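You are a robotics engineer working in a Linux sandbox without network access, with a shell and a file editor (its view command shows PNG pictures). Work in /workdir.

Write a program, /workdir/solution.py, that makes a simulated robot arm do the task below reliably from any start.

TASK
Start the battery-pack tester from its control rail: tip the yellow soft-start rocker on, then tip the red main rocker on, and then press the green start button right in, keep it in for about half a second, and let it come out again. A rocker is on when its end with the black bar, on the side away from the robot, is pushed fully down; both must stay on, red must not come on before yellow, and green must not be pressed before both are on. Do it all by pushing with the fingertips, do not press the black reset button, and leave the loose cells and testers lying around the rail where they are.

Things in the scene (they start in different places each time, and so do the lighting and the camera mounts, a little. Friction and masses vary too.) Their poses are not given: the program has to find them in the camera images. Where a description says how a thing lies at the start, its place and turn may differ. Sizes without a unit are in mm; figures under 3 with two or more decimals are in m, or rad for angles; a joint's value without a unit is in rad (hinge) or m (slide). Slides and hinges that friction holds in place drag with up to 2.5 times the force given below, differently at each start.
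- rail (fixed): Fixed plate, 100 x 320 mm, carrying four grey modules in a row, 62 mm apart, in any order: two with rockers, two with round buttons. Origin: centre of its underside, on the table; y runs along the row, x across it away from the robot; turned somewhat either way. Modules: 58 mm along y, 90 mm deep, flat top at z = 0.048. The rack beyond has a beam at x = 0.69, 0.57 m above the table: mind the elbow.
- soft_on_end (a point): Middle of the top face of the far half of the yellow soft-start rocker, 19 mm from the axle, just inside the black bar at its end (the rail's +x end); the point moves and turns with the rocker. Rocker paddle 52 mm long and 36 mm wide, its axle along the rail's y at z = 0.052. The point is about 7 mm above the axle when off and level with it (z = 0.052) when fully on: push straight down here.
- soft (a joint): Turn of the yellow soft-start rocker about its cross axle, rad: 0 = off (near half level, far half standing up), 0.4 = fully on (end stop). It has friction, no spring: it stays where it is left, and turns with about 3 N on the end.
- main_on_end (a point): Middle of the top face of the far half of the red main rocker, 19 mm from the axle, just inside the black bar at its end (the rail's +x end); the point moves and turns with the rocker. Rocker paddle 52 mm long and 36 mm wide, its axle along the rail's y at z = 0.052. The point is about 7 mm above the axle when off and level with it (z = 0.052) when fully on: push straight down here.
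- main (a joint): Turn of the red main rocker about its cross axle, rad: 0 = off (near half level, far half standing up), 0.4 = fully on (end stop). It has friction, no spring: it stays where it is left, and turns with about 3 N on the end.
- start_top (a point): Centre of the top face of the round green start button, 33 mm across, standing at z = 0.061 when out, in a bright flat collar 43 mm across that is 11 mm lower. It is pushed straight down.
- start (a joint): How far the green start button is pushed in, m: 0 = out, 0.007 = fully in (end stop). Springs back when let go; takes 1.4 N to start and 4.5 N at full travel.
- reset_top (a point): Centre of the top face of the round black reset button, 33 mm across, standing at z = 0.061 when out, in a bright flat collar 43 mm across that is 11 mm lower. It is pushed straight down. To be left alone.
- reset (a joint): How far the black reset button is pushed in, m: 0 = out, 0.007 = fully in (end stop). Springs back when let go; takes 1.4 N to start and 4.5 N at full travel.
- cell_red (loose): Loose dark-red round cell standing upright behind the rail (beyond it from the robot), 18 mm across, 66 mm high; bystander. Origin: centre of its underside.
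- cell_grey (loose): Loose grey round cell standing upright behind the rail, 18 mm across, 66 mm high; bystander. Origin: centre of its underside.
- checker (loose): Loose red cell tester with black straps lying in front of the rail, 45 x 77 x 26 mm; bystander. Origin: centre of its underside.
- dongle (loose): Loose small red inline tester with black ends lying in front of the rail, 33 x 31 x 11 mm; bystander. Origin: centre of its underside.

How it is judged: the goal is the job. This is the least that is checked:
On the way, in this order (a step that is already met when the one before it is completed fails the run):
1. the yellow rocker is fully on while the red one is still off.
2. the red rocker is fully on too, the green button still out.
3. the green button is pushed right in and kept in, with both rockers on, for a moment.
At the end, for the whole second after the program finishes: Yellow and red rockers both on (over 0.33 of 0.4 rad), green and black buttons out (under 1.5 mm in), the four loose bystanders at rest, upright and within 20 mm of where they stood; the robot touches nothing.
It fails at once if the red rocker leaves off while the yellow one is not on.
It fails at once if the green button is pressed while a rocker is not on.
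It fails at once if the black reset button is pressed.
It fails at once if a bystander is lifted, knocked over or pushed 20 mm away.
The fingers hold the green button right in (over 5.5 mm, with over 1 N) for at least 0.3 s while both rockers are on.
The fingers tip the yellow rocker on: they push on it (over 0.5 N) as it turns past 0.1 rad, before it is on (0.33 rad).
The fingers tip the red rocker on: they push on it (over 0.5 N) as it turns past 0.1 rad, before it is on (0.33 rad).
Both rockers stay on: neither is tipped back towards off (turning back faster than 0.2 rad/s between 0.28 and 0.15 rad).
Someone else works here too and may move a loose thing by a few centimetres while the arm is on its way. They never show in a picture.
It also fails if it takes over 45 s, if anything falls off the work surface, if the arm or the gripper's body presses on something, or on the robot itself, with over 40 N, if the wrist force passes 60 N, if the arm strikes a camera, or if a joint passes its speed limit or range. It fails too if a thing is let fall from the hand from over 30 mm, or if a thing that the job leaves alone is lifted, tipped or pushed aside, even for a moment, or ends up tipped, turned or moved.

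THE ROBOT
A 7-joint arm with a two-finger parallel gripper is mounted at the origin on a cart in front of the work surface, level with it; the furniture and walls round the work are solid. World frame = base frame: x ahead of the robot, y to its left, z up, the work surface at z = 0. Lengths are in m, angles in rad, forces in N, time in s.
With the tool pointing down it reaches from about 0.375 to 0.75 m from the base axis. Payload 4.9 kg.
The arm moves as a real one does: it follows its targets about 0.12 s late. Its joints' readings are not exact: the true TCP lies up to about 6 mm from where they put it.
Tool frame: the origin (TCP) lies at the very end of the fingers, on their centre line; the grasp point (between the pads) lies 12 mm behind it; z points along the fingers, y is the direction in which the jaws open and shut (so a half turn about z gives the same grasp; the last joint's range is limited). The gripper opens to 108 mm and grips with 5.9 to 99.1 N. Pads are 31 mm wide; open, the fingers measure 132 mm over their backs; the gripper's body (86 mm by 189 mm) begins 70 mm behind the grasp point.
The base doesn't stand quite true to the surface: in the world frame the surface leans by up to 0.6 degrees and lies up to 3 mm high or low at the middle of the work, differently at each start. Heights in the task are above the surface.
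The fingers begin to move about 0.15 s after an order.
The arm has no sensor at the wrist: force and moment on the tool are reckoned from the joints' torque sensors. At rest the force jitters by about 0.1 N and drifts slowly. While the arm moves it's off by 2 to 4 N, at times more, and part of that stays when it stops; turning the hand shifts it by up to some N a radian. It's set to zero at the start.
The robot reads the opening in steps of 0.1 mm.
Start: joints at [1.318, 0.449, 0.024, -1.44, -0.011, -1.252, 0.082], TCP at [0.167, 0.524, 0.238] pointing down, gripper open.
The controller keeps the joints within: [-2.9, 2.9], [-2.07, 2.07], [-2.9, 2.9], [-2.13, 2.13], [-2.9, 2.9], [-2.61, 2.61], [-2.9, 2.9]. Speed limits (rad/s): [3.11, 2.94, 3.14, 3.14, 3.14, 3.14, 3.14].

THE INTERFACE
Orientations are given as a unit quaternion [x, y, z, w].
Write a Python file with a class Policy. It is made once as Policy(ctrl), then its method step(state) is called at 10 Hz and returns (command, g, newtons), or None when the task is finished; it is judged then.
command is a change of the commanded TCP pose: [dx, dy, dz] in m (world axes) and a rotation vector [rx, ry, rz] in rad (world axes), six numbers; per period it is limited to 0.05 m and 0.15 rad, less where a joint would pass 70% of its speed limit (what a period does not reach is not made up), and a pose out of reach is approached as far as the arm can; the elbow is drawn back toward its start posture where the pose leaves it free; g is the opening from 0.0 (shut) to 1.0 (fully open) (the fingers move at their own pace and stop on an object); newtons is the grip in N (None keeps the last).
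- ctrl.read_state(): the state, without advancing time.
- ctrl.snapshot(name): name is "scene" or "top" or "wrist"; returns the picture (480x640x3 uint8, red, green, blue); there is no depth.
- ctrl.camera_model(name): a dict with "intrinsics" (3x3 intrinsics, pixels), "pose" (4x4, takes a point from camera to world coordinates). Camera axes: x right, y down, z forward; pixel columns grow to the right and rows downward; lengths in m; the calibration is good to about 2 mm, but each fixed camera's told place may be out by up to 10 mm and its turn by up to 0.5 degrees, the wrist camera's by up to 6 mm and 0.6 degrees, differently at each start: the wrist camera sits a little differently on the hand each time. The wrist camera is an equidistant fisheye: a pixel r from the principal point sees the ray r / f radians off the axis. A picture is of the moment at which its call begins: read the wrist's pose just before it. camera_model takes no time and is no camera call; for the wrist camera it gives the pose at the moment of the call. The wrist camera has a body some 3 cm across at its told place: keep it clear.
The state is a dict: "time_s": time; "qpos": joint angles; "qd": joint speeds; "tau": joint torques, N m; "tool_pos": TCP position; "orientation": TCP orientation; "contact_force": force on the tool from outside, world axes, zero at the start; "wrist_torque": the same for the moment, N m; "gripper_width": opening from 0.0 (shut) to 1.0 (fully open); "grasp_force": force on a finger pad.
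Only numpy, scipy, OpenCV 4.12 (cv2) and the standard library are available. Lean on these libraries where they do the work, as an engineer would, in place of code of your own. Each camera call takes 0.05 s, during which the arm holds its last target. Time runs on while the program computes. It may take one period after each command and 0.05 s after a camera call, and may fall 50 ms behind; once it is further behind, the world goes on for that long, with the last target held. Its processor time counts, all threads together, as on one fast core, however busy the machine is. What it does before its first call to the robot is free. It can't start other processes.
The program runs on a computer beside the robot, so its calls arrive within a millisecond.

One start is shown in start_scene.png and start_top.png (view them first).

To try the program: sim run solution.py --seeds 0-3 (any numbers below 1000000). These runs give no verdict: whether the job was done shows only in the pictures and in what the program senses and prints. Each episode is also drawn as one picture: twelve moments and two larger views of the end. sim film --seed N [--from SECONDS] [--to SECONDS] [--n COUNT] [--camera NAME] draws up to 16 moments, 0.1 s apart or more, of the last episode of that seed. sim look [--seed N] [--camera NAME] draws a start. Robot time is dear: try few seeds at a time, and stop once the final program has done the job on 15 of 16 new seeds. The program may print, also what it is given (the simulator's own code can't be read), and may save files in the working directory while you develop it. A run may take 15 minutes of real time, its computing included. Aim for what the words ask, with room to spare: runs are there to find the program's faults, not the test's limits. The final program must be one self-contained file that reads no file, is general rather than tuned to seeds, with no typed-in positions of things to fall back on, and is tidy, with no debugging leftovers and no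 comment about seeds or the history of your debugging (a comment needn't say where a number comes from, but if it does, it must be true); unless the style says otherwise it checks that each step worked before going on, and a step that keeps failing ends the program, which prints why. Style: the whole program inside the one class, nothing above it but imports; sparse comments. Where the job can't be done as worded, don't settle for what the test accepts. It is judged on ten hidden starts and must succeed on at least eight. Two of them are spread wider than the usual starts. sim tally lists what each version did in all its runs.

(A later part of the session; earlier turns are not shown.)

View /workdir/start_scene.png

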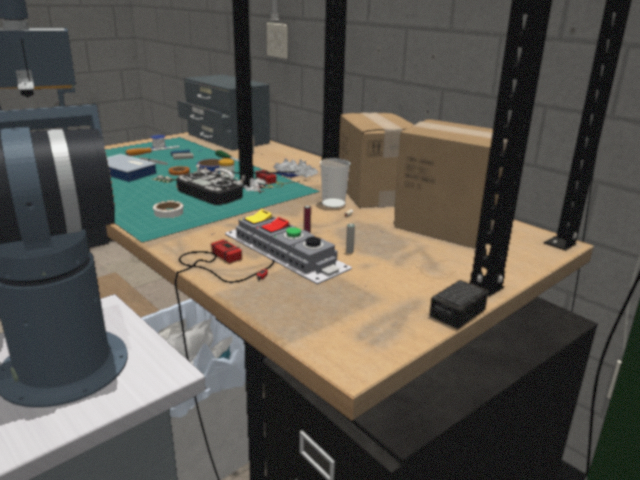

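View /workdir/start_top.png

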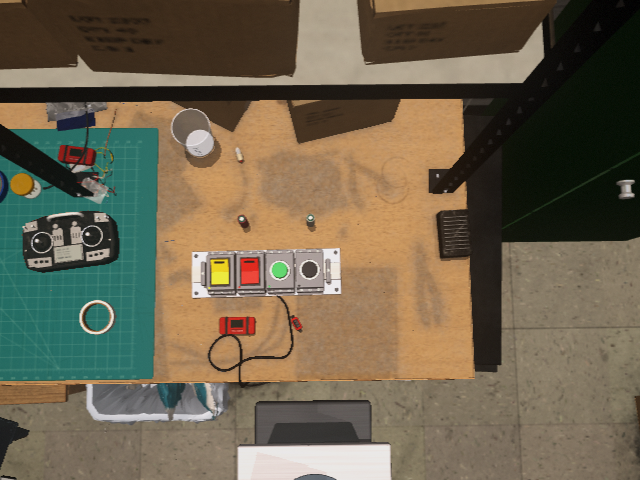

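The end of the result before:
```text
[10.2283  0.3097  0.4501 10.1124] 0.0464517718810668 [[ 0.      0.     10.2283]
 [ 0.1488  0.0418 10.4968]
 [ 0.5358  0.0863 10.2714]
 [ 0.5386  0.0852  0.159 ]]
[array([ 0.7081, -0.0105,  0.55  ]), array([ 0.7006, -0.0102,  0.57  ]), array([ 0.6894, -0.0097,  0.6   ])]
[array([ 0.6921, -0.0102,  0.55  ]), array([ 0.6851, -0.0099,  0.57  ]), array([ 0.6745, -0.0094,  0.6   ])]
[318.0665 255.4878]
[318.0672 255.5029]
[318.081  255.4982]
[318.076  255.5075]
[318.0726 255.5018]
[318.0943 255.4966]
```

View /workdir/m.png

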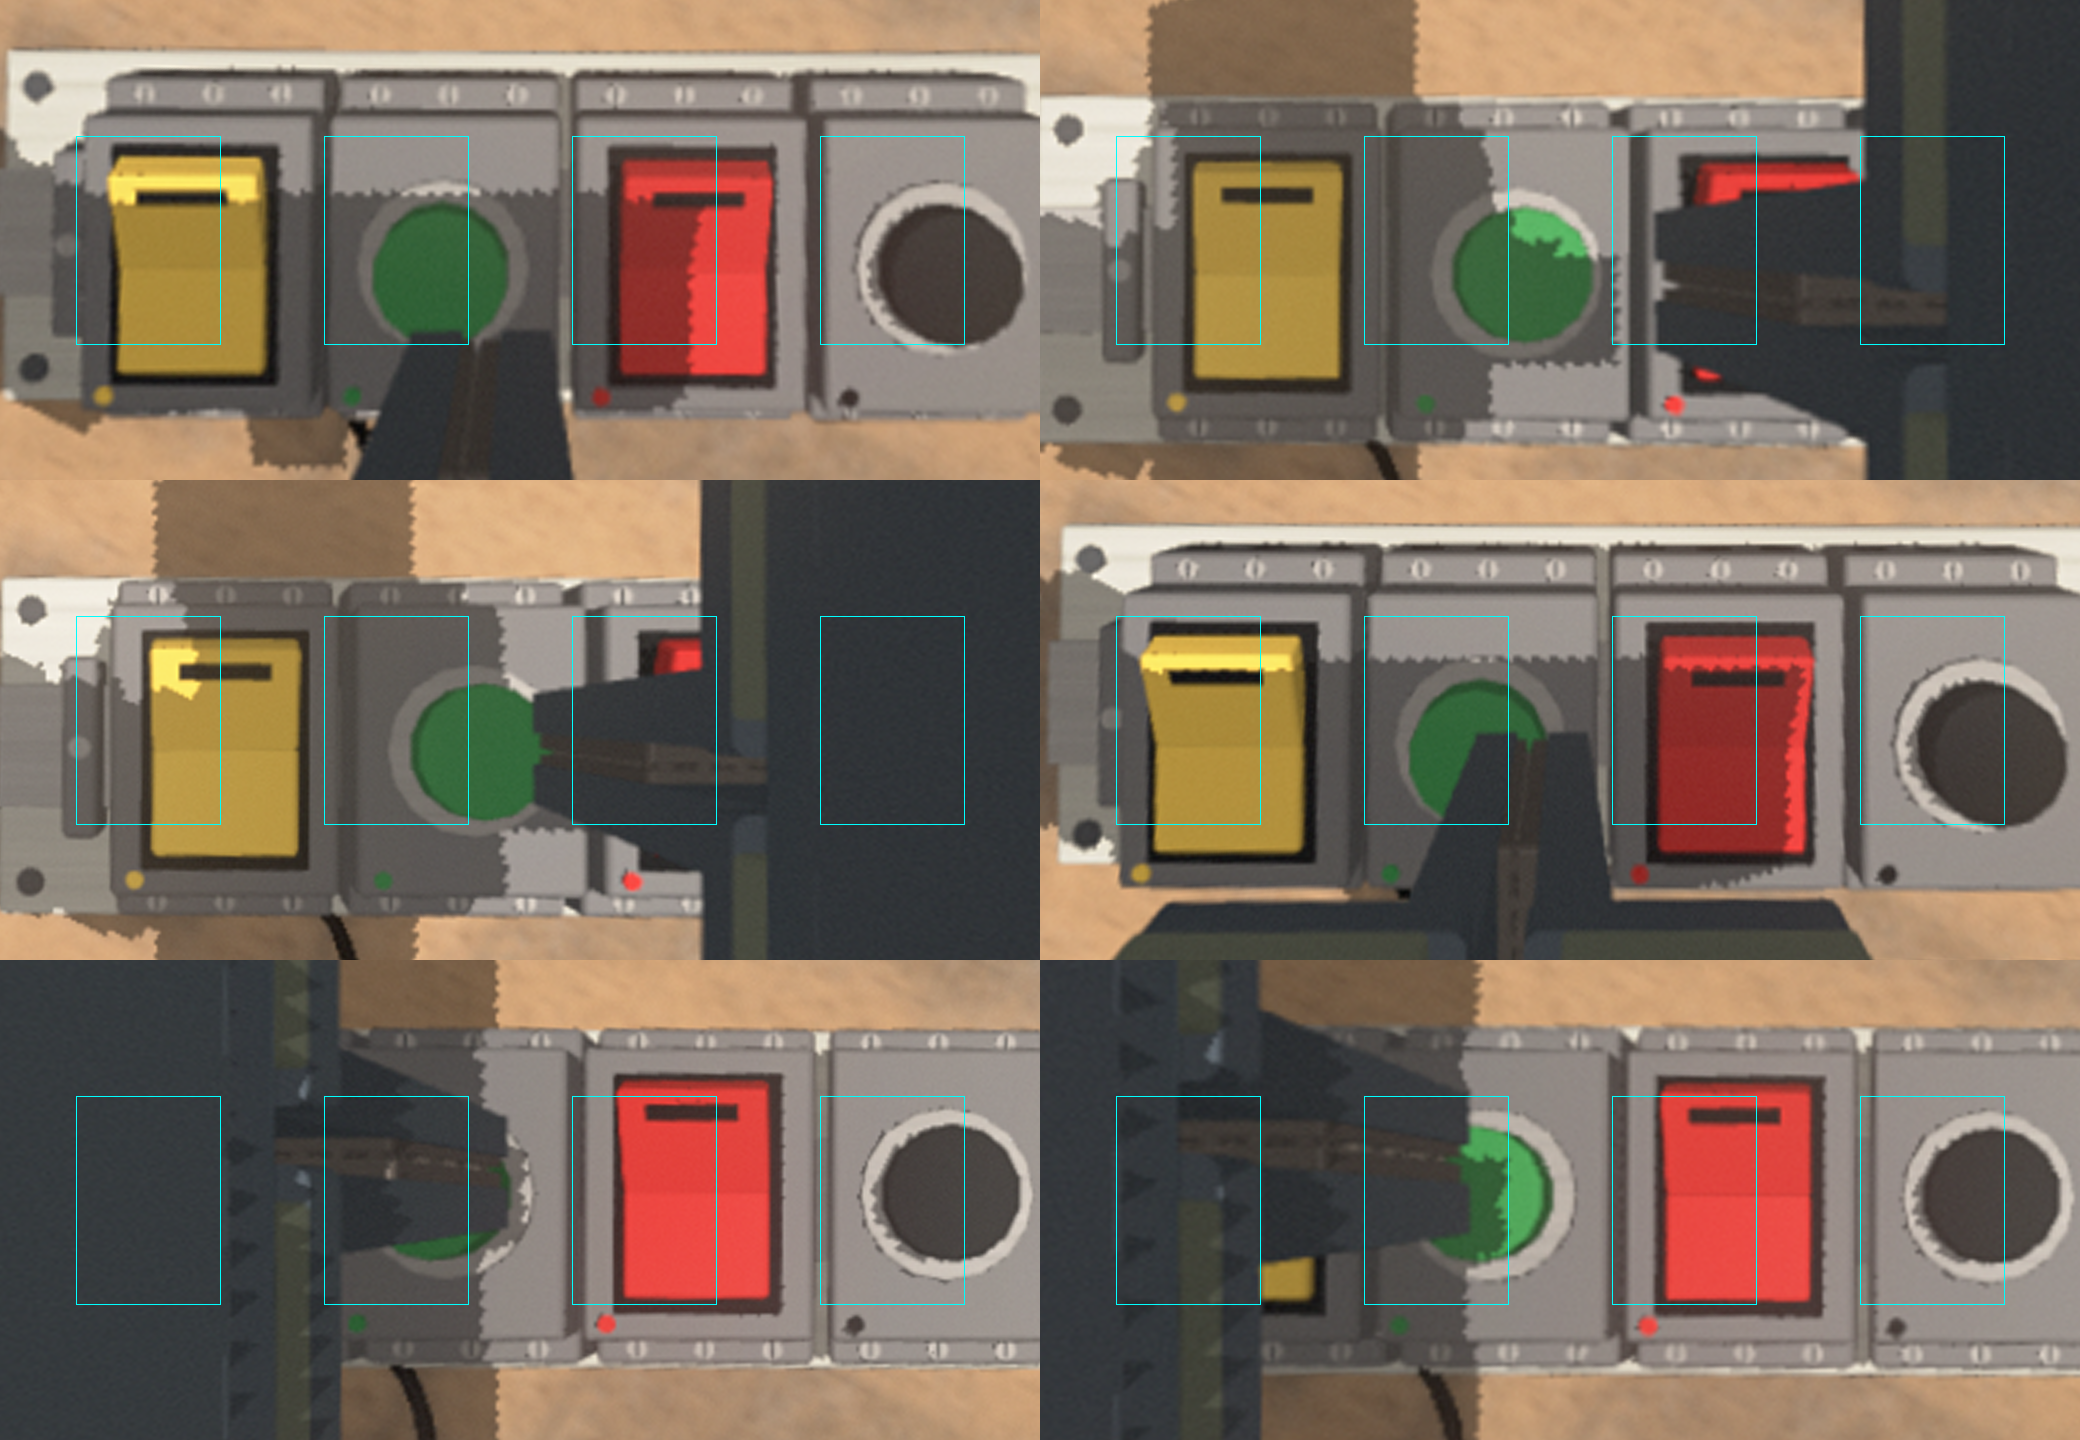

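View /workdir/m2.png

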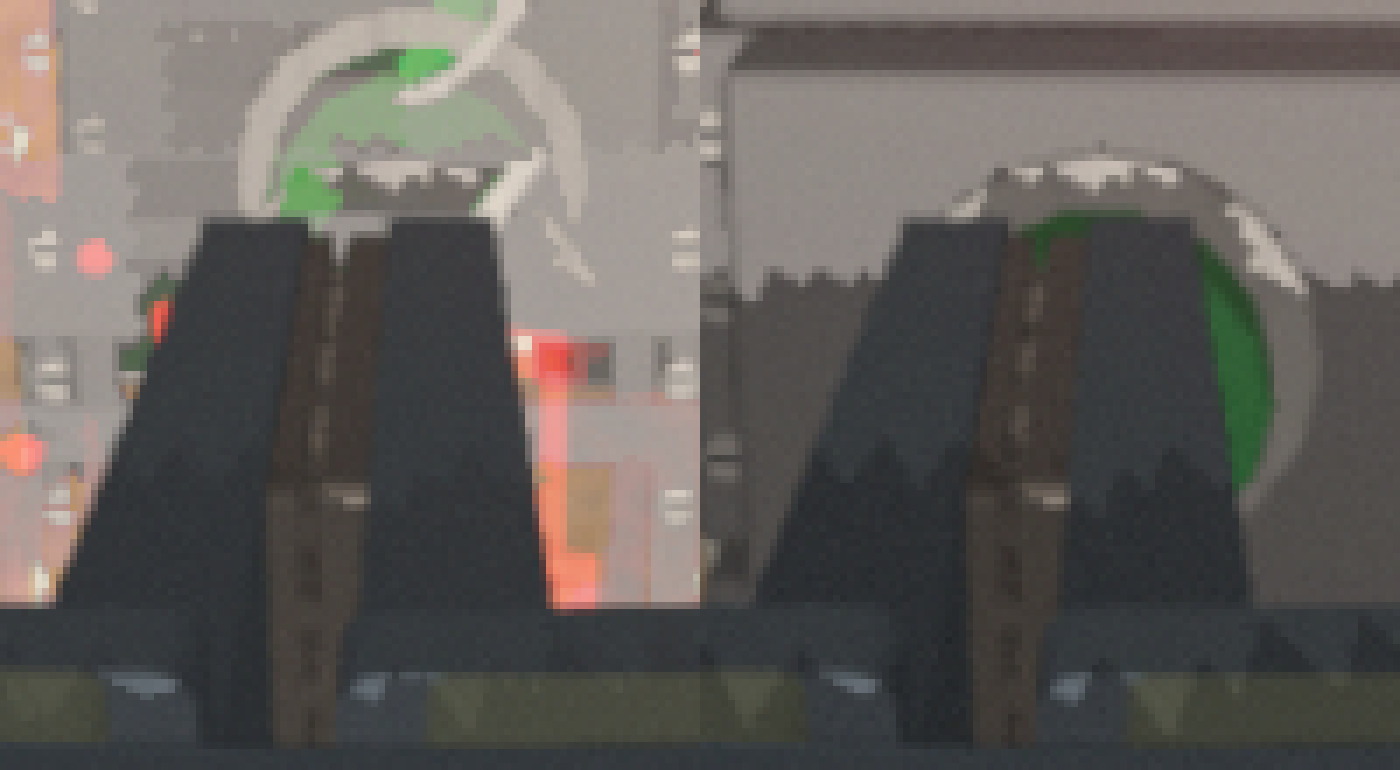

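```bash
cd /workdir; cat > solution.py <<'E'
import itertools

import cv2
import numpy as np
from scipy.optimize import least_squares
from scipy.spatial.transform import Rotation


class Policy:
    """Tips the yellow and red rockers on, then presses the green button, with the fingers shut."""

    class Failure(Exception):
        pass

    PERIOD = 0.1
    PITCH = 0.062
    AXLE_Z = 0.052
    ROCKER_TURN = 0.4
    ROCKER_ON = 0.33
    BAR_RADIUS = 0.022
    BUTTON_MID_Z = 0.056
    BUTTON_IN_Z = 0.054
    TIP_HALF_WIDTH = 0.0155
    TIP_THICKNESS = 0.0225

    PUSH_RADIUS = 0.022  # keeps the whole fingertip beyond the axle
    SURVEY_Z = 0.11
    TRAVEL_Z = 0.095  # over the cells, with the wrist under the beam
    APPROACH_Z = 0.074
    PUSH_SPEED = 0.008
    STOP_FORCE = 12.0
    BUMP_FORCE = 25.0
    HOLD_PERIODS = 2
    TRIES = 3

    # Lowest and highest OpenCV hue, and least saturation.
    COLOURS = {"yellow": (19, 40, 110), "red": (170, 8, 110), "green": (45, 78, 70)}

    def __init__(self, ctrl):
        self.ctrl = ctrl
        self.state = ctrl.read_state()
        self.target = np.array(self.state["tool_pos"])
        self.camera_shift = np.zeros(3)
        self.hand = None
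        self.origin = None
        self.yaw = None
        self.row = None
        self.plan = self.run()

    def step(self, state):
        self.state = state
        try:
            command = next(self.plan)
        except StopIteration:
            return None
        self.target = self.target + command[:3]
        return command, 0.0, 40.0

    # The job

    def run(self):
        try:
            yield from self.find_rail()
            yield from self.survey_rail()
            yield from self.tip_rocker("yellow")
            yield from self.tip_rocker("red")
            yield from self.press_button()
            print("Done: yellow on, red on, green pressed and let go.")
        except self.Failure as failure:
            print(f"Stopped: {failure}.")

    def find_rail(self):
        for _ in range(self.TRIES):
            if self.fit_row(*self.look("top")):
                self.hand = Rotation.from_euler("xz", [np.pi, self.yaw])
                return
            yield from self.wait(2)
        raise self.Failure("the top camera shows no row of yellow, red and green controls")

    def survey_rail(self):
        # The background moves on the way, so only the fingers stay dark in every picture.
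        brightest = np.zeros((480, 640), np.uint8)
        for count, command in enumerate(self.move(self.on_rail(-0.04, 0.0, self.SURVEY_Z))):
            if count % 4 == 0 and self.state["gripper_width"] < 0.02:
                brightest = np.maximum(brightest, self.ctrl.snapshot("wrist").max(axis=2))
            yield command
        self.calibrate_camera(brightest)
        for attempt in range(self.TRIES):
            if attempt:
                yield from self.move(self.on_rail(-0.04 - 0.01 * attempt, 0.02 * (-1) ** attempt, self.SURVEY_Z))
            if self.refine_row(*self.look("wrist")):
                return
        raise self.Failure("the wrist camera cannot make out the three controls")

    def tip_rocker(self, name):
        along = self.row[name]
        aside = self.on_rail(0.01, along - np.copysign(self.PITCH, along), self.TRAVEL_Z)
        yield from self.move(aside)
        bar_off = self.see_bar(name, self.bar(name, 0.0)[2])[0]
        for attempt in range(self.TRIES):
            yield from self.push(self.PUSH_RADIUS, along, self.AXLE_Z, self.STOP_FORCE + 4.0 * attempt, 1)
            yield from self.move(aside)
            turn = self.rocker_turn(name, bar_off)
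            if turn > self.ROCKER_ON:
                return
        raise self.Failure(f"the {name} rocker turned only {turn:.2f} rad")

    def press_button(self):
        for _ in range(self.TRIES):
            height = yield from self.push(0.0, self.row["green"], self.BUTTON_IN_Z, self.STOP_FORCE, self.HOLD_PERIODS)
            if height is not None:
                return
        raise self.Failure("the green button did not reach its end stop")

    # Motion

    def on_rail(self, across, along, height):
        return self.origin + Rotation.from_euler("z", self.yaw).apply([across, along, height])

    def wait(self, periods):
        for _ in range(periods):
            yield np.zeros(6)

    def glide(self, goal, speed=0.25, turn_rate=0.9):
        turn = (self.hand * Rotation.from_quat(self.state["orientation"]).inv()).as_rotvec()
        shift = goal - self.target
        distance = np.linalg.norm(shift)
        duration = max(1.5 * distance / speed, 1.5 * np.linalg.norm(turn) / turn_rate, 2.2 * np.sqrt(distance))
        phase = np.linspace(0.0, 1.0, int(duration / self.PERIOD) + 2)
        for share in np.diff(3 * phase**2 - 2 * phase**3):
            yield share * np.r_[shift, turn]

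    def move(self, goal):
        for _ in range(self.TRIES):
            for command in itertools.chain(self.glide(goal), self.wait(3)):
                if np.linalg.norm(self.state["contact_force"]) > self.BUMP_FORCE:
                    raise self.Failure("the hand met something on its way")
                yield command
            if np.linalg.norm(goal - self.state["tool_pos"]) < 0.002:
                return
            self.target = np.array(self.state["tool_pos"])
        raise self.Failure(f"the arm cannot reach {np.round(goal, 3)}")

    def push(self, across, along, stop_z, force, hold):
        """Pushes straight down to a hard stop and lifts off; returns the stop's height, or None."""
        above = self.on_rail(across, along, self.TRAVEL_Z)
        yield from self.glide(above)
        yield from self.move(self.on_rail(across, along, self.APPROACH_Z))
        unloaded = self.state["contact_force"][2]
        floor = self.origin[2] + stop_z - 0.015
        height = None
        while self.target[2] > floor:
            if self.state["contact_force"][2] - unloaded > force:
                yield from self.wait(hold)
                height = self.state["tool_pos"][2] - self.origin[2]
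                break
            yield np.array([0.0, 0.0, -self.PUSH_SPEED * self.PERIOD, 0.0, 0.0, 0.0])
        yield from self.glide(above)
        yield from self.wait(1)
        return height

    # Vision

    def look(self, name):
        model = self.ctrl.camera_model(name)
        pose = np.array(model["pose"])
        if name == "wrist":
            pose[:3, 3] += self.camera_shift
        camera = (pose, np.array(model["intrinsics"]), name == "wrist")
        return camera, cv2.cvtColor(self.ctrl.snapshot(name), cv2.COLOR_RGB2HSV)

    @staticmethod
    def to_world(camera, pixels, z):
        pose, intrinsics, fisheye = camera
        flat = (np.asarray(pixels, float) - intrinsics[:2, 2]) / intrinsics[0, 0]
        angle = np.linalg.norm(flat, axis=-1, keepdims=True)
        if fisheye:
            rays = np.concatenate([flat * np.sinc(angle / np.pi), np.cos(angle)], axis=-1)
        else:
            rays = np.concatenate([flat, np.ones_like(angle)], axis=-1)
        rays = rays @ pose[:3, :3].T
        return pose[:3, 3] + rays * (z - pose[2, 3]) / rays[..., 2:]

    def patches(self, camera, hsv, name, z):
        """Patches of a control's colour and size, as (centre at height z, pixel mask)."""
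        low, high, saturation = self.COLOURS[name]
        hue = hsv[..., 0]
        in_band = (hue >= low) & (hue <= high) if low < high else (hue >= low) | (hue <= high)
        mask = (in_band & (hsv[..., 1] >= saturation) & (hsv[..., 2] >= 45)).astype(np.uint8)
        size = np.pi * 0.0165**2 if name == "green" else 0.052 * 0.036
        found = []
        for outline in cv2.findContours(mask, cv2.RETR_EXTERNAL, cv2.CHAIN_APPROX_NONE)[0]:
            if len(outline) < 25:
                continue
            shape = cv2.moments(self.to_world(camera, outline[:, 0], z)[:, :2].astype(np.float32))
            if 0.5 * size < shape["m00"] < 1.7 * size:
                centre = np.array([shape["m10"], shape["m01"]]) / shape["m00"]
                found.append((centre, outline))
        return found

    def fit_row(self, camera, hsv):
        """Finds the three colours on a line, whole module pitches apart."""
        candidates = [[complex(*centre) for centre, _ in self.patches(camera, hsv, name, self.BUTTON_MID_Z)]
                      for name in self.COLOURS]
        best = 0.006
        for centres in map(np.array, itertools.product(*candidates)):
            for slots in map(np.array, itertools.permutations(range(4), 3)):
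                along = (slots - (slots.min() + slots.max()) / 2) * self.PITCH
                yaw = np.angle(np.sum((along - along.mean()) * centres) / 1j)
                origins = centres - 1j * along * np.exp(1j * yaw)
                error = np.abs(origins - origins.mean()).max()
                if error < best and abs(yaw) < np.pi / 2:
                    best = error
                    self.origin = np.array([origins.mean().real, origins.mean().imag, 0.0])
                    self.yaw = yaw
                    self.row = dict(zip(self.COLOURS, along))
        return self.row is not None

    def calibrate_camera(self, brightest):
        """Shifts the wrist camera's told place so that the fingertips are seen where they are."""
        camera = self.look("wrist")[0]
        hand = Rotation.from_quat(self.state["orientation"])
        edge = self.state["tool_pos"] + hand.apply([self.TIP_HALF_WIDTH, 0.0, 0.0])
        pixels = np.mgrid[:480:2, :640:2][::-1].transpose(1, 2, 0) * 1.0
        near = pixels[np.linalg.norm(self.to_world(camera, pixels, edge[2]) - edge, axis=-1) < 0.025]
        left, top, width, height = cv2.boundingRect(near.astype(np.int32))
        window = brightest[top:top + height * 3 // 4, left:left + width]
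        dark = cv2.threshold(window, 0, 1, cv2.THRESH_BINARY_INV | cv2.THRESH_OTSU)[1]
        rows = np.flatnonzero(dark.sum(axis=1) > width // 6)
        if len(rows) > 2:
            columns = np.flatnonzero(dark[rows[1]])
            corners = [(left + columns[0] - 0.5, top + rows[0] - 0.5), (left + columns[-1] + 0.5, top + rows[0] - 0.5)]
            corners = self.to_world(camera, corners, edge[2])
            shift = edge - corners.mean(axis=0)
            thickness = np.linalg.norm(corners[1] - corners[0])
            if abs(thickness - self.TIP_THICKNESS) < 0.004 and np.linalg.norm(shift) < 0.012:
                self.camera_shift = shift
                return
        print("Fingertips not made out: using the wrist camera's told place.")

    def landmark(self, camera, hsv, name):
        """Pixel of the green button's centre or of a rocker's black bar, or None."""
        expected = self.on_rail(0.0, self.row[name], self.BUTTON_MID_Z)
        found = [(np.linalg.norm(centre - expected[:2]), outline)
                 for centre, outline in self.patches(camera, hsv, name, expected[2])]
        distance, outline = min(found, key=lambda patch: patch[0], default=(np.inf, None))
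        if distance > 0.04:
            return None
        inside = cv2.drawContours(np.zeros(hsv.shape[:2], np.uint8), [outline], 0, 1, cv2.FILLED)
        if name != "green":
            inside = cv2.erode(inside, np.ones((5, 5), np.uint8))
            value = hsv[..., 2]
            inside &= value < 0.62 * np.percentile(value[inside > 0], 25)
        count, _, stats, centres = cv2.connectedComponentsWithStats(inside)
        if count < 2 or stats[1:, cv2.CC_STAT_AREA].max() < 30:
            return None
        return centres[1 + stats[1:, cv2.CC_STAT_AREA].argmax()]

    def bar(self, name, turn):
        """A rocker's black bar in the rail's frame."""
        slope = self.ROCKER_TURN - turn
        return np.array([self.BAR_RADIUS * np.cos(slope), self.row[name], self.AXLE_Z + self.BAR_RADIUS * np.sin(slope)])

    def refine_row(self, camera, hsv):
        pixels = [self.landmark(camera, hsv, name) for name in self.COLOURS]
        if any(pixel is None for pixel in pixels):
            return False
        model = np.array([self.bar("yellow", 0.0), self.bar("red", 0.0), [0.0, self.row["green"], self.BUTTON_MID_Z]])

        def misfit(pose):
            points = pose[:3] + Rotation.from_euler("z", pose[3]).apply(model)
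            return 1000.0 * (self.to_world(camera, pixels, points[:, 2:]) - points).ravel()

        fit = least_squares(misfit, np.r_[self.origin, self.yaw])
        if np.abs(fit.fun).max() > 2.0 or abs(fit.x[2]) > 0.02:
            return False
        self.origin, self.yaw = fit.x[:3], fit.x[3]
        return True

    def see_bar(self, name, height):
        camera, hsv = self.look("wrist")
        pixel = self.landmark(camera, hsv, name)
        if pixel is None:
            raise self.Failure(f"the {name} rocker's black bar cannot be seen")
        return self.to_world(camera, pixel, self.origin[2] + height), camera, pixel

    def rocker_turn(self, name, bar_off):
        """The turn that best explains how the bar has moved since the rocker was off."""
        _, camera, pixel = self.see_bar(name, self.AXLE_Z)
        turns = np.linspace(-0.1, 0.6, 141)
        bars = np.array([self.on_rail(*self.bar(name, turn)) for turn in turns])
        bars += bar_off - self.on_rail(*self.bar(name, 0.0))
        return turns[np.linalg.norm(self.to_world(camera, pixel, bars[:, 2:]) - bars, axis=1).argmin()]
E
cat > dbg_tail.py <<'E'

import pickle
np.set_printoptions(precision=4,suppress=True,linewidth=170)
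Base=Policy
class Policy(Base):
    def __init__(s,c):
        s.log=[];s.pics=[];s.marks=[];super().__init__(c)
    def step(s,st):
        r=super().step(st)
        s.log.append(np.r_[st['time_s'],st['tool_pos'],s.target,st['contact_force'],st['qpos']])
        if r is None:
            n=f"d/r_{s.key}.pkl";print(n,'t',st['time_s']);pickle.dump(dict(log=np.array(s.log),pics=s.pics,origin=s.origin,yaw=s.yaw,row=s.row,marks=s.marks,br=getattr(s,'br',None)),open(n,'wb'))
        return r
    def look(s,n):
        r=super().look(n);s.pics.append(r)
        if n=='top': s.key=int(r[0][1][0,0]*1000)%100000+int(abs(r[0][0][0,3])*1e5)
        return r
    def fit_row(s,*a):
        r=super().fit_row(*a);print('top',s.origin,s.yaw,{k:round(float(v),3) for k,v in (s.row or {}).items()});return r
    def refine_row(s,*a):
        r=super().refine_row(*a);print('wrist',r,s.origin,round(s.yaw,4),'shift',s.camera_shift);return r
    def calibrate_camera(s,b):
        s.br=b;return super().calibrate_camera(b)
    def rocker_turn(s,*a):
        r=super().rocker_turn(*a);print('turn',a[0],round(r,3));return r
    def push(s,*a,**k):
        i=len(s.log);r=yield from super().push(*a,**k);s.marks.append((i,len(s.log)));print('push',r,'maxF',round(max(l[9] for l in s.log[i:]),1));return r
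E
cat solution.py dbg_tail.py > dbg.py; sim run dbg.py --seeds 1
```

```text
seed 1: ran (24.6 s)
  peaks (forces smoothed over 0.04 s; joint_speed as a share of its limit): {'wrist_N': 29.32, 'joint_speed': 0.15}
  printed:
    top [0.5152 0.0842 0.    ] 0.47004138886190305 {'yellow': 0.062, 'red': -0.062, 'green': 0.0}
    wrist True [0.5193 0.0678 0.0026] 0.4669 shift [ 0.0048 -0.0031  0.    ]
    push 0.051703392218682906 maxF 27.6
    turn yellow 0.325
    push 0.051646437514448 maxF 29.3
    turn yellow 0.305
    push 0.0516492332844727 maxF 29.6
    turn yellow 0.3
    Stopped: the yellow rocker turned only 0.30 rad.
    d/r_92469.pkl t 23.25
seed 1 drawn, picture: /workdir/pics/film_3_1.png
1 run
```

```bash
cd /workdir; cat > show.py <<'E'
import pickle,sys,numpy as np,cv2
np.set_printoptions(precision=2,suppress=True,linewidth=170)
D=pickle.load(open(sys.argv[1],'rb'));L=D['log']
for k in map(int,sys.argv[2:]):
    a,b=D['marks'][k];print('t x y z tz F')
    for l in L[a:b]:
        if l[3]-D['origin'][2]<.078: print(f'{l[0]:.2f}',(l[1:3]-l[4:6])*1000,f"{(l[3]-D['origin'][2])*1000:.2f} {(l[6]-D['origin'][2])*1000:.2f}",l[7:10])
im=[cv2.cvtColor(p[1],cv2.COLOR_HSV2BGR) for p in D['pics'][2:]][:6]
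im+=[im[0]*0]*(6-len(im))
cv2.imwrite('m.png',np.vstack([np.hstack(im[:3]),np.hstack(im[3:])]))
E
python3 show.py d/r_92469.pkl 0 1
```

View /workdir/m.png

```text
t x y z tz F
6.25 [-0.42 -0.27] 74.50 74.00 [-2.93  0.34  0.13]
6.35 [-0.18 -0.13] 73.87 74.00 [-3.1   0.08  0.29]
6.45 [-0.05 -0.01] 73.91 73.20 [-3.21  0.21  0.46]
6.55 [0.09 0.13] 74.12 72.40 [-2.88  0.3   0.46]
6.65 [0.17 0.19] 73.74 71.60 [-2.94  0.45  0.49]
6.75 [0.23 0.24] 73.24 70.80 [-2.88  0.39  0.53]
6.85 [0.34 0.29] 72.74 70.00 [-2.83  0.49  0.65]
6.95 [0.34 0.29] 71.92 69.20 [-2.52  0.63  0.58]
7.05 [0.22 0.25] 70.86 68.40 [-2.07  0.17  0.45]
7.15 [0.15 0.22] 69.88 67.60 [-2.32  0.16  0.81]
7.25 [0.12 0.22] 68.99 66.80 [-2.68  0.15  0.75]
7.35 [0.11 0.2 ] 68.15 66.00 [-2.62 -0.15  0.77]
7.45 [0.11 0.2 ] 67.35 65.20 [-2.6   0.03  0.74]
7.55 [0.1 0.2] 66.54 64.40 [-2.78  0.07  0.89]
7.65 [0.1 0.2] 65.73 63.60 [-2.5  -0.01  0.88]
7.75 [0.1 0.2] 64.93 62.80 [-2.35 -0.2   1.24]
7.85 [0.1  0.19] 64.13 62.00 [-2.41  0.17  1.21]
7.95 [0.1 0.2] 63.33 61.20 [-2.17 -0.26  1.15]
8.05 [0.1 0.2] 62.53 60.40 [-2.14 -0.04  1.37]
8.15 [0.09 0.2 ] 61.72 59.60 [-2.06  0.04  1.61]
8.25 [0.16 0.18] 61.05 58.80 [-2.77  0.25  6.44]
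8.35 [0.34 0.28] 60.49 58.00 [-2.73  0.16  6.64]
8.45 [0.56 0.39] 59.72 57.20 [-2.1   0.72  6.51]
8.55 [0.76 0.5 ] 58.96 56.40 [-1.82  0.96  7.09]
8.65 [0.93 0.59] 58.20 55.60 [-1.56  1.09  6.82]
8.75 [1.1  0.68] 57.45 54.80 [-1.14  1.3   7.  ]
8.85 [1.24 0.75] 56.69 54.00 [-0.89  1.67  6.97]
8.95 [1.36 0.82] 55.92 53.20 [-0.73  1.72  6.9 ]
9.05 [1.47 0.88] 55.14 52.40 [-0.38  1.84  6.8 ]
9.15 [1.56 0.93] 54.36 51.60 [0.07 1.71 6.93]
9.25 [1.64 0.97] 53.57 50.80 [0.28 2.04 6.8 ]
9.35 [1.69 1.02] 52.79 50.00 [0.14 2.15 6.8 ]
9.45 [1.74 1.04] 52.04 49.20 [-0.52  2.25 12.1 ]
9.55 [1.76 1.03] 51.78 49.20 [-2.46  2.9  21.32]
9.65 [1.77 1.03] 51.70 53.96 [-4.    2.96 27.56]
9.75 [1.75 1.03] 51.79 65.32 [-1.42  3.19 19.41]
9.85 [-0.81  0.1 ] 53.75 78.88 [-2.95 -0.18 -0.63]
9.95 [-1.52 -0.38] 63.35 90.24 [-2.79 -0.42 -1.51]
10.05 [-0.02  0.05] 77.69 95.00 [-1.55 -0.06  0.04]
t x y z tz F
12.30 [-0.32 -0.61] 74.51 74.00 [-1.8  -0.12  0.5 ]
12.40 [-0.09 -0.29] 74.01 74.00 [-1.85 -0.69  0.74]
12.50 [ 0.   -0.08] 74.00 73.20 [-1.83 -0.37  0.85]
12.60 [0.11 0.08] 74.06 72.40 [-1.99 -0.53  1.26]
12.70 [0.21 0.17] 73.86 71.60 [-2.08 -0.33  1.3 ]
12.80 [0.38 0.27] 73.57 70.80 [-2.1  -0.29  1.3 ]
12.90 [0.36 0.29] 72.76 70.00 [-1.86 -0.1   1.14]
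13.00 [0.21 0.28] 71.67 69.20 [-1.82 -0.67  1.16]
13.10 [0.12 0.27] 70.66 68.40 [-1.85 -0.5   1.2 ]
13.20 [0.09 0.27] 69.78 67.60 [-2.21 -0.67  1.34]
13.30 [0.07 0.28] 68.95 66.80 [-2.07 -0.13  1.52]
13.40 [0.07 0.29] 68.14 66.00 [-1.83 -0.48  1.59]
13.50 [0.05 0.3 ] 67.32 65.20 [-1.83 -0.17  1.71]
13.60 [0.04 0.31] 66.51 64.40 [-1.61 -0.17  1.63]
13.70 [0.04 0.33] 65.71 63.60 [-1.73 -0.09  1.26]
13.80 [0.06 0.27] 64.92 62.80 [-1.46  0.1   1.15]
13.90 [0.08 0.25] 64.12 62.00 [-1.71  0.38  0.9 ]
14.00 [0.08 0.22] 63.33 61.20 [-1.52  0.26  0.97]
14.10 [0.08 0.22] 62.52 60.40 [-1.96  0.43  1.  ]
14.20 [0.09 0.21] 61.72 59.60 [-1.46  0.48  0.93]
14.30 [0.09 0.21] 60.92 58.80 [-1.67  0.31  0.94]
14.40 [0.1  0.21] 60.13 58.00 [-1.94  0.34  0.93]
14.50 [0.1  0.19] 59.33 57.20 [-2.08  0.52  0.64]
14.60 [0.1  0.19] 58.52 56.40 [-1.8   0.51  0.68]
14.70 [0.1 0.2] 57.73 55.60 [-1.59  0.6   0.83]
14.80 [0.1 0.2] 56.93 54.80 [-1.94  0.6   0.7 ]
14.90 [0.1  0.19] 56.13 54.00 [-1.95  0.9   0.7 ]
15.00 [0.1  0.19] 55.33 53.20 [-1.86  0.41  0.74]
15.10 [0.1  0.18] 54.53 52.40 [-2.   -0.03  0.96]
15.20 [0.11 0.17] 53.73 51.60 [-1.89  0.12  0.76]
15.30 [0.11 0.17] 52.93 50.80 [-2.32  0.34  0.48]
15.40 [0.12 0.16] 52.14 50.00 [-1.83  0.32  0.59]
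15.50 [0.14 0.15] 51.79 49.20 [-4.05  0.44 15.4 ]
15.60 [0.16 0.15] 51.71 49.20 [-6.51  0.22 23.24]
15.70 [0.17 0.15] 51.65 53.96 [-8.12  0.06 29.32]
15.80 [0.14 0.15] 51.73 65.32 [-5.28  0.54 21.53]
15.90 [-0.93 -0.12] 53.77 78.88 [-2.34  0.16 -1.82]
16.00 [-1.36 -0.22] 63.44 90.24 [-2.78 -0.53 -1.2 ]
16.10 [-0.03  0.15] 77.72 95.00 [-2.15 -0.85  0.4 ]
```

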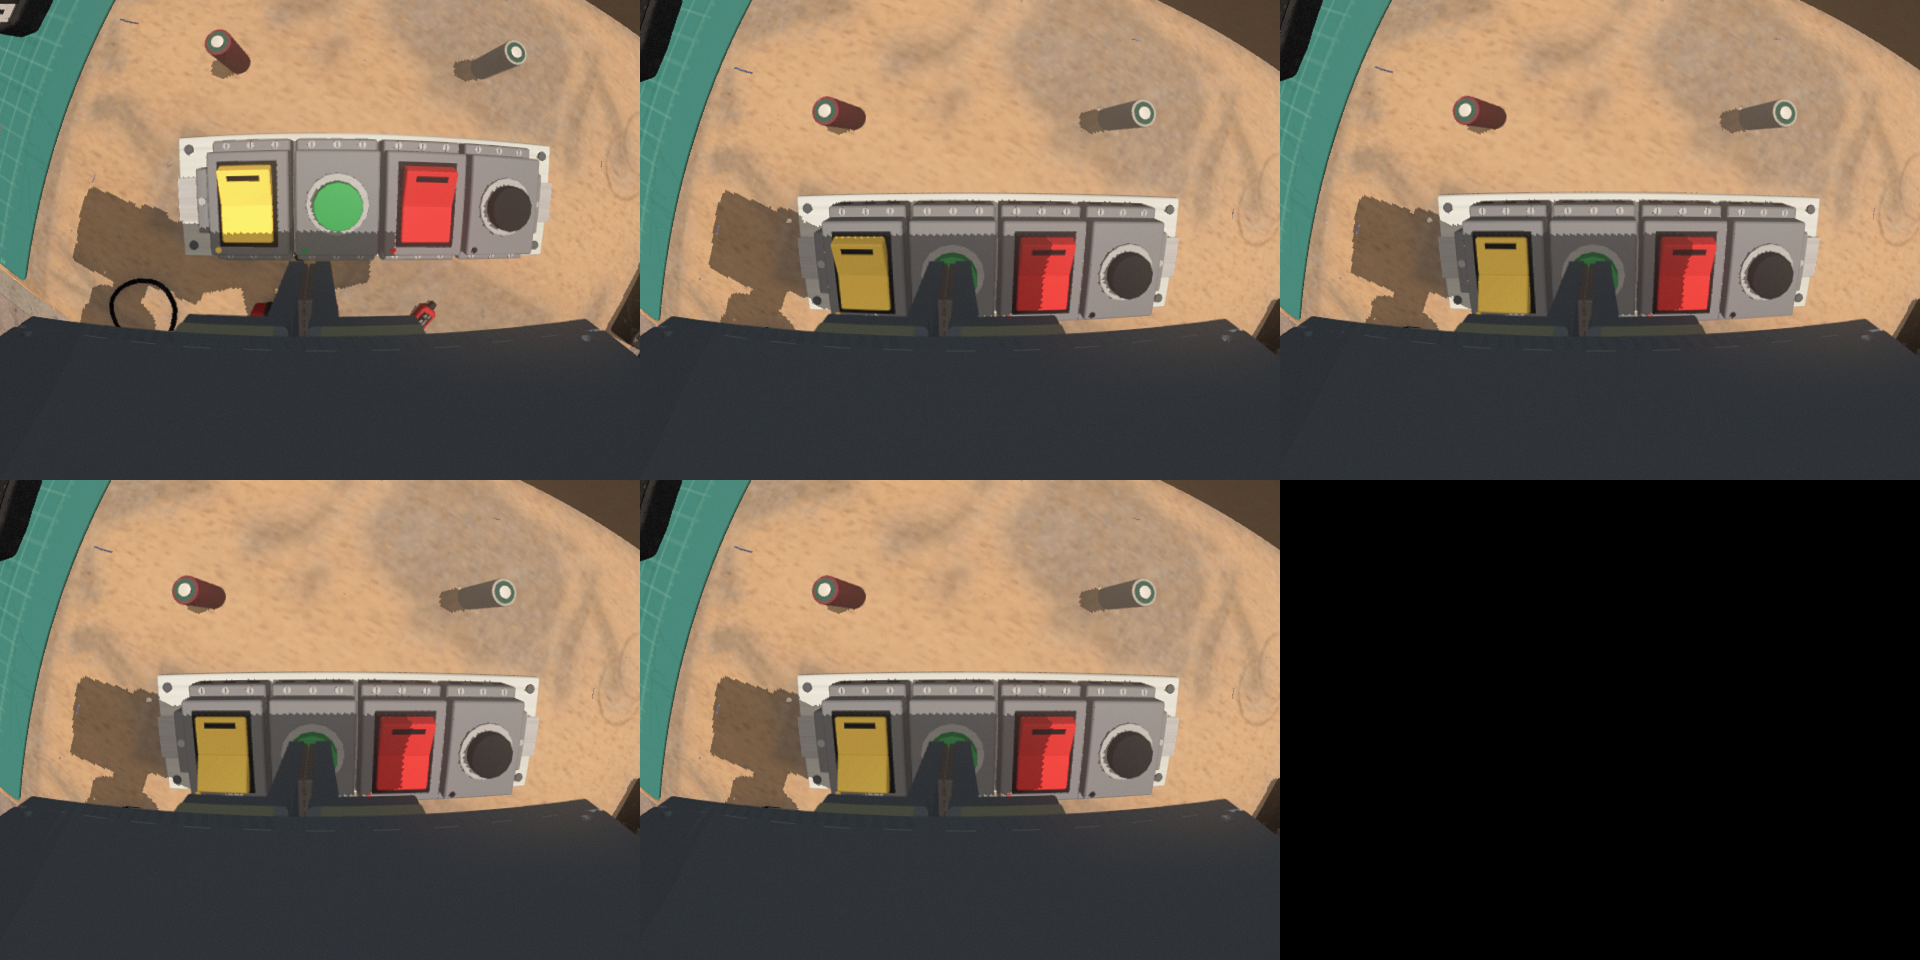

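```bash
cd /workdir; cat > an2.py <<'E'
import pickle,sys,numpy as np,cv2
from solution import Policy
from scipy.spatial.transform import Rotation as R
np.set_printoptions(precision=2,suppress=True,linewidth=170)
D=pickle.load(open(sys.argv[1],'rb'))
p=Policy.__new__(Policy);p.origin,p.yaw,p.row=D['origin'],D['yaw'],D['row']
Rr=R.from_euler('z',p.yaw).as_matrix()
def proj(cam,P):
    c=(P-cam[0][:3,3])@cam[0][:3,:3];r=np.hypot(c[...,0],c[...,1]);K=cam[1]
    return c[...,:2]*(np.arctan2(r,c[...,2])/r)[...,None]*K[0,0]+K[:2,2]
out=[]
for cam,h in D['pics'][2:6]:
    print('cam',(cam[0][:3,3]-p.origin)@Rr*1000)
    for n in('yellow','red'):
        px=p.landmark(cam,h,n)
        if px is not None: print(n,px,[(p.to_world(cam,px,p.origin[2]+z)-p.origin)@Rr*1000 for z in (.0606,.052)])
    X,Y=np.meshgrid(np.arange(.04,-.04,-.0001),np.arange(.03,-.03,-.0001)+p.row['yellow'],indexing='ij')
    im=cv2.remap(cv2.cvtColor(h,cv2.COLOR_HSV2BGR),proj(cam,np.stack([X,Y,0*X+.052],-1)@Rr.T+p.origin).astype('f4'),None,cv2.INTER_CUBIC)
    cv2.rectangle(im,(120,140),(480,660),(255,255,0));cv2.line(im,(0,400),(100,400),(255,255,0));out.append(im)
cv2.imwrite('m.png',np.hstack(out[:3]))
E
python3 an2.py d/r_92469.pkl
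```

View /workdir/m.png

```text
cam [ 41.76   8.19 297.82]
yellow [242.4  177.99] [array([19.96, 62.01, 60.6 ]), array([19.17, 63.96, 52.  ])]
red [432.4 179.2] [array([ 20.  , -62.14,  60.6 ]), array([ 19.21, -64.69,  52.  ])]
cam [ 88.02  -8.58 285.51]
yellow [217.12 251.32] [array([20.05, 61.68, 60.6 ]), array([17.45, 64.37, 52.  ])]
red [406.53 252.05] [array([ 19.96, -60.84,  60.6 ]), array([ 17.36, -62.84,  52.  ])]
cam [ 88.65  -8.51 284.99]
yellow [219.92 245.51] [array([23.77, 59.61, 60.6 ]), array([21.29, 62.22, 52.  ])]
red [406.93 251.99] [array([ 19.92, -60.83,  60.6 ]), array([ 17.29, -62.84,  52.  ])]
cam [ 88.38  -8.93 285.08]
yellow [219.08 245.49] [array([23.54, 59.71, 60.6 ]), array([21.05, 62.34, 52.  ])]
red [407.91 251.48] [array([ 19.91, -61.97,  60.6 ]), array([ 17.28, -64.  ,  52.  ])]
```

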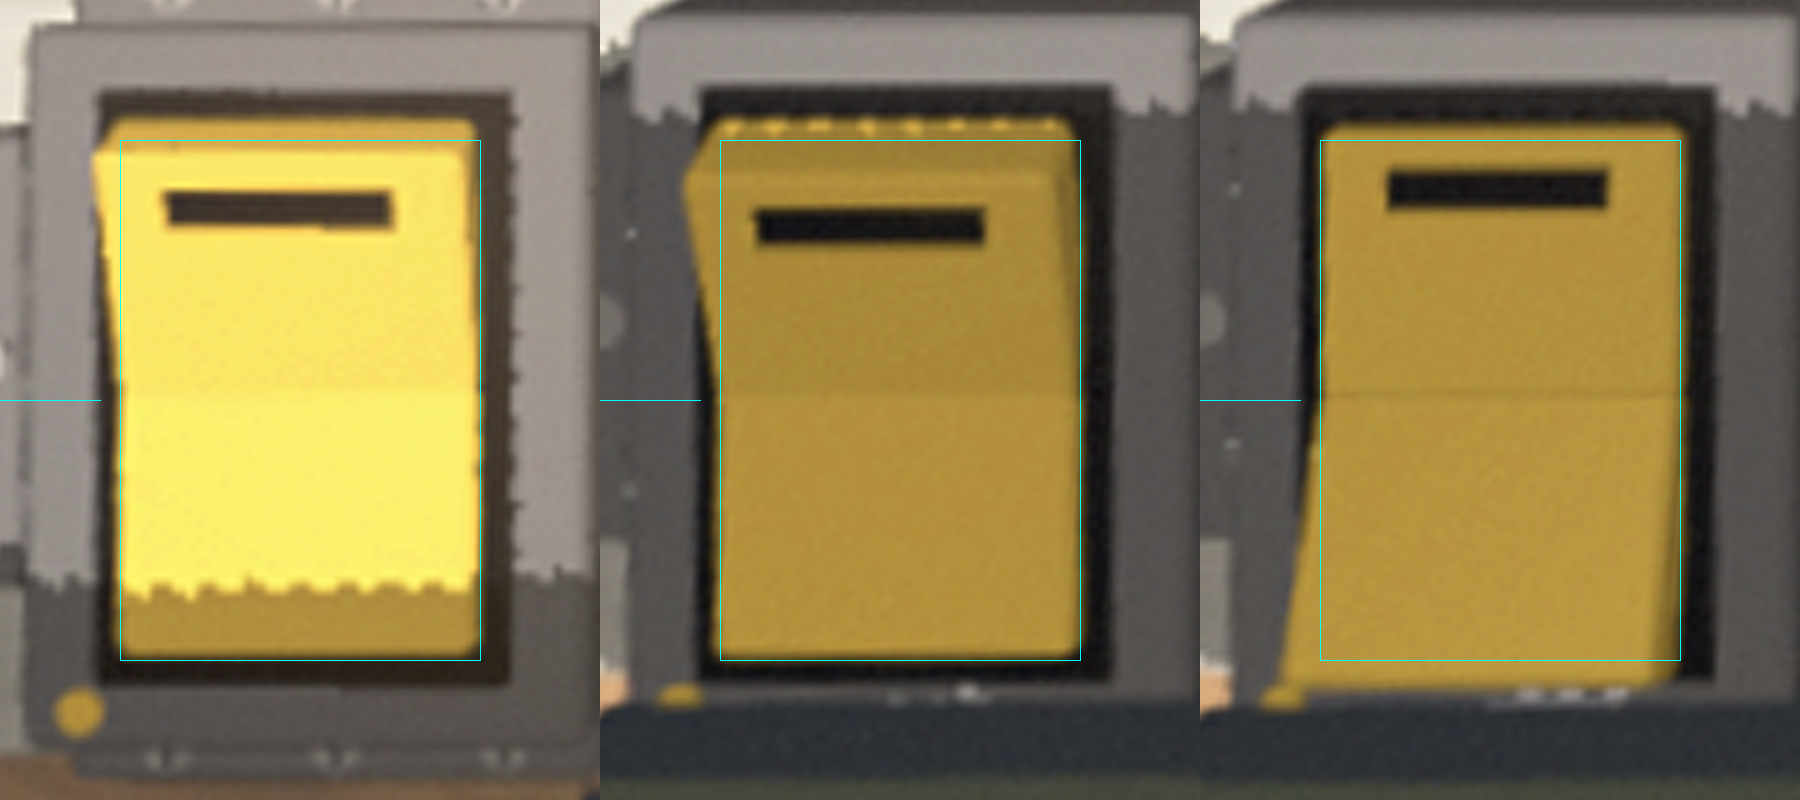

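```bash
cd /workdir; python3 - <<'E'
s=open('solution.py').read()
def rep(a,b,new):
    global s
    i=s.index(a);j=s.index(b,i);s=s[:i]+new+s[j:]
s=s.replace("BAR_RADIUS = 0.022","BAR_RADIUS = 0.021").replace("    ROCKER_ON = 0.33\n","")
rep("    PUSH_SPEED =","    # Lowest",'''    PUSH_SPEED = 0.006
    ROCKER_STOP_FORCE = 11.0  # above the rocker's friction
    BUTTON_STOP_FORCE = 8.0  # above the button's spring
    BUMP_FORCE = 25.0
    SEEN_ON = 0.3
    HOLD_PERIODS = 3
    TRIES = 3

''')
s=s.replace("        self.plan = self.run()","        self.stops = {}\n        self.plan = self.run()")
rep("    def tip_rocker","    # Motion",'''    def tip_rocker(self, name):
        along = self.row[name]
        aside = self.on_rail(0.0, along - np.copysign(0.08, along), self.TRAVEL_Z)
        yield from self.move(aside)
        first_sight = yield from self.see_bar(name)
        for attempt in range(self.TRIES):
            stop = yield from self.push(self.PUSH_RADIUS + 0.002 * attempt, along, self.AXLE_Z,
                                        self.ROCKER_STOP_FORCE + 3.0 * attempt, hold=0)
            yield from self.move(aside)
            turn = self.rocker_turn(name, first_sight, (yield from self.see_bar(name)))
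            if stop is not None and turn > self.SEEN_ON:
                self.stops[along] = stop
                return
        raise self.Failure(f"the {name} rocker did not go fully on (seen at {turn:.2f} rad)")

    def press_button(self):
        # The rockers' end stops tell at what height the button must bottom out.
        along = self.row["green"]
        rocker_line = np.polyfit(list(self.stops), list(self.stops.values()), 1)
        bottom = np.polyval(rocker_line, along) + self.BUTTON_IN_Z - self.AXLE_Z
        for attempt in range(self.TRIES):
            stop = yield from self.push(0.0, along, bottom, self.BUTTON_STOP_FORCE + 4.0 * attempt, self.HOLD_PERIODS)
            if stop is not None and abs(stop - bottom) < 0.002:
                return
        raise self.Failure("the green button did not reach its end stop")

''')
rep("        unloaded = self","    # Vision",'''        unloaded = self.state["contact_force"][2]
        stop = None
        while stop is None and self.target[2] > self.origin[2] + stop_z - 0.015:
            yield np.array([0.0, 0.0, -self.PUSH_SPEED * self.PERIOD, 0.0, 0.0, 0.0])
            if self.state["contact_force"][2] - unloaded > force:
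                stop = self.state["tool_pos"][2] - self.origin[2]
        if stop is not None:
            # The target has run ahead of the arm: take most of that back to keep the force low.
            yield np.array([0.0, 0.0, self.origin[2] + stop - 0.001 - self.target[2], 0.0, 0.0, 0.0])
            yield from self.wait(hold)
        yield from self.glide(self.on_rail(across, along, self.APPROACH_Z))
        yield from self.glide(above)
        yield from self.wait(1)
        return stop

''')
s=s.replace("as (centre at height z, pixel mask)","as (centre at height z, outline)")
rep('        if name != "green":\n            inside',"    def bar(",'''        weight = inside.astype(np.float32)
        if name != "green":
            # Loss of colour against the paddle around it finds the bar in light and in shadow.
            chroma = hsv[..., 1].astype(np.float32) * hsv[..., 2] + 1.0
            loss = 1.0 - chroma / cv2.morphologyEx(chroma, cv2.MORPH_CLOSE, np.ones((11, 11), np.uint8))
            core = cv2.erode(inside, np.ones((5, 5), np.uint8)) & (loss > 0.6)
            weight = cv2.dilate(core, np.ones((3, 3), np.uint8)) * np.clip(loss, 0.0, 0.8)
        shape = cv2.moments(weight)
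        return np.array([shape["m10"], shape["m01"]]) / shape["m00"] if shape["m00"] > 30 else None

''')
s=s[:s.index("    def see_bar")]+'''    def see_bar(self, name):
        for _ in range(self.TRIES):
            camera, hsv = self.look("wrist")
            pixel = self.landmark(camera, hsv, name)
            if pixel is not None:
                return camera, pixel
            yield from self.wait(2)
        raise self.Failure(f"the {name} rocker's black bar cannot be seen")

    def rocker_turn(self, name, sight_off, sight_now):
        """The turn that best explains how the bar has moved between two sights from one place."""
        bar_off = self.on_rail(*self.bar(name, 0.0))
        turns = np.linspace(-0.1, 0.6, 141)
        bars = self.on_rail(0.0, 0.0, 0.0) + Rotation.from_euler("z", self.yaw).apply([self.bar(name, t) for t in turns])
        bars += self.to_world(*sight_off, bar_off[2]) - bar_off
        return turns[np.linalg.norm(self.to_world(*sight_now, bars[:, 2:]) - bars, axis=1).argmin()]
'''
s=s.replace('''bars = self.on_rail(0.0, 0.0, 0.0) + Rotation.from_euler("z", self.yaw).apply([self.bar(name, t) for t in turns])''','''bars = np.array([self.on_rail(*self.bar(name, turn)) for turn in turns])''')
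open('solution.py','w').write(s)
E
python3 an2.py d/r_92469.pkl; cat solution.py dbg_tail.py > dbg.py; sim run dbg.py --seeds 2,6 || sim run dbg.py --seeds 5-6
```

```text
cam [ 41.76   8.19 297.82]
yellow [242.36 178.05] [array([19.92, 62.03, 60.6 ]), array([19.13, 63.99, 52.  ])]
red [431.78 179.17] [array([ 20.01, -61.72,  60.6 ]), array([ 19.22, -64.25,  52.  ])]
cam [ 88.02  -8.58 285.51]
yellow [216.35 251.36] [array([20.01, 62.22, 60.6 ]), array([17.41, 64.93, 52.  ])]
red [408.49 252.22] [array([ 19.84, -62.15,  60.6 ]), array([ 17.24, -64.2 ,  52.  ])]
cam [ 88.65  -8.51 284.99]
yellow [220.11 245.82] [array([23.57, 59.49, 60.6 ]), array([21.07, 62.1 , 52.  ])]
red [409.15 251.93] [array([ 19.96, -62.3 ,  60.6 ]), array([ 17.33, -64.36,  52.  ])]
cam [ 88.38  -8.93 285.08]
yellow [219.32 245.27] [array([23.68, 59.54, 60.6 ]), array([21.2 , 62.17, 52.  ])]
red [408.4  251.41] [array([ 19.95, -62.29,  60.6 ]), array([ 17.33, -64.33,  52.  ])]
seed 2: ran (28.4 s)
  peaks (forces smoothed over 0.04 s; joint_speed as a share of its limit): {'wrist_N': 19.13, 'joint_speed': 0.17}
  printed:
    top [ 0.5781 -0.0466  0.    ] -0.12912150940658124 {'yellow': 0.062, 'red': 0.0, 'green': -0.062}
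    wrist True [ 0.5661 -0.0529  0.0009] -0.1374 shift [ 0.004 -0.     0.   ]
    push 0.05312438261337314 maxF 18.1
    turn yellow 0.395
    push 0.05265380339941322 maxF 19.1
    turn red 0.37
    push 0.05406940687475375 maxF 15.7
    Done: yellow on, red on, green pressed and let go.
    d/r_90071.pkl t 27.1
seed 6: ran (30.35 s)
  peaks (forces smoothed over 0.04 s; joint_speed as a share of its limit): {'wrist_N': 15.11, 'joint_speed': 0.17}
  printed:
    top [ 0.5674 -0.055   0.    ] -0.5031219273811318 {'yellow': 0.062, 'red': -0.062, 'green': 0.0}
    Fingertips not made out: using the wrist camera's told place.
    wrist True [ 0.5622 -0.0553  0.0085] -0.5137 shift [0. 0. 0.]
    push 0.04810625391842249 maxF 15.9
    turn yellow 0.385
    push 0.048140992891028744 maxF 15.8
    turn red 0.39
    push 0.05014532297576044 maxF 15.8
    Done: yellow on, red on, green pressed and let go.
    d/r_90804.pkl t 29.05
seed 2 drawn, picture: /workdir/pics/film_5_2.png
seed 6 drawn, picture: /workdir/pics/film_5_6.png
2 run
```

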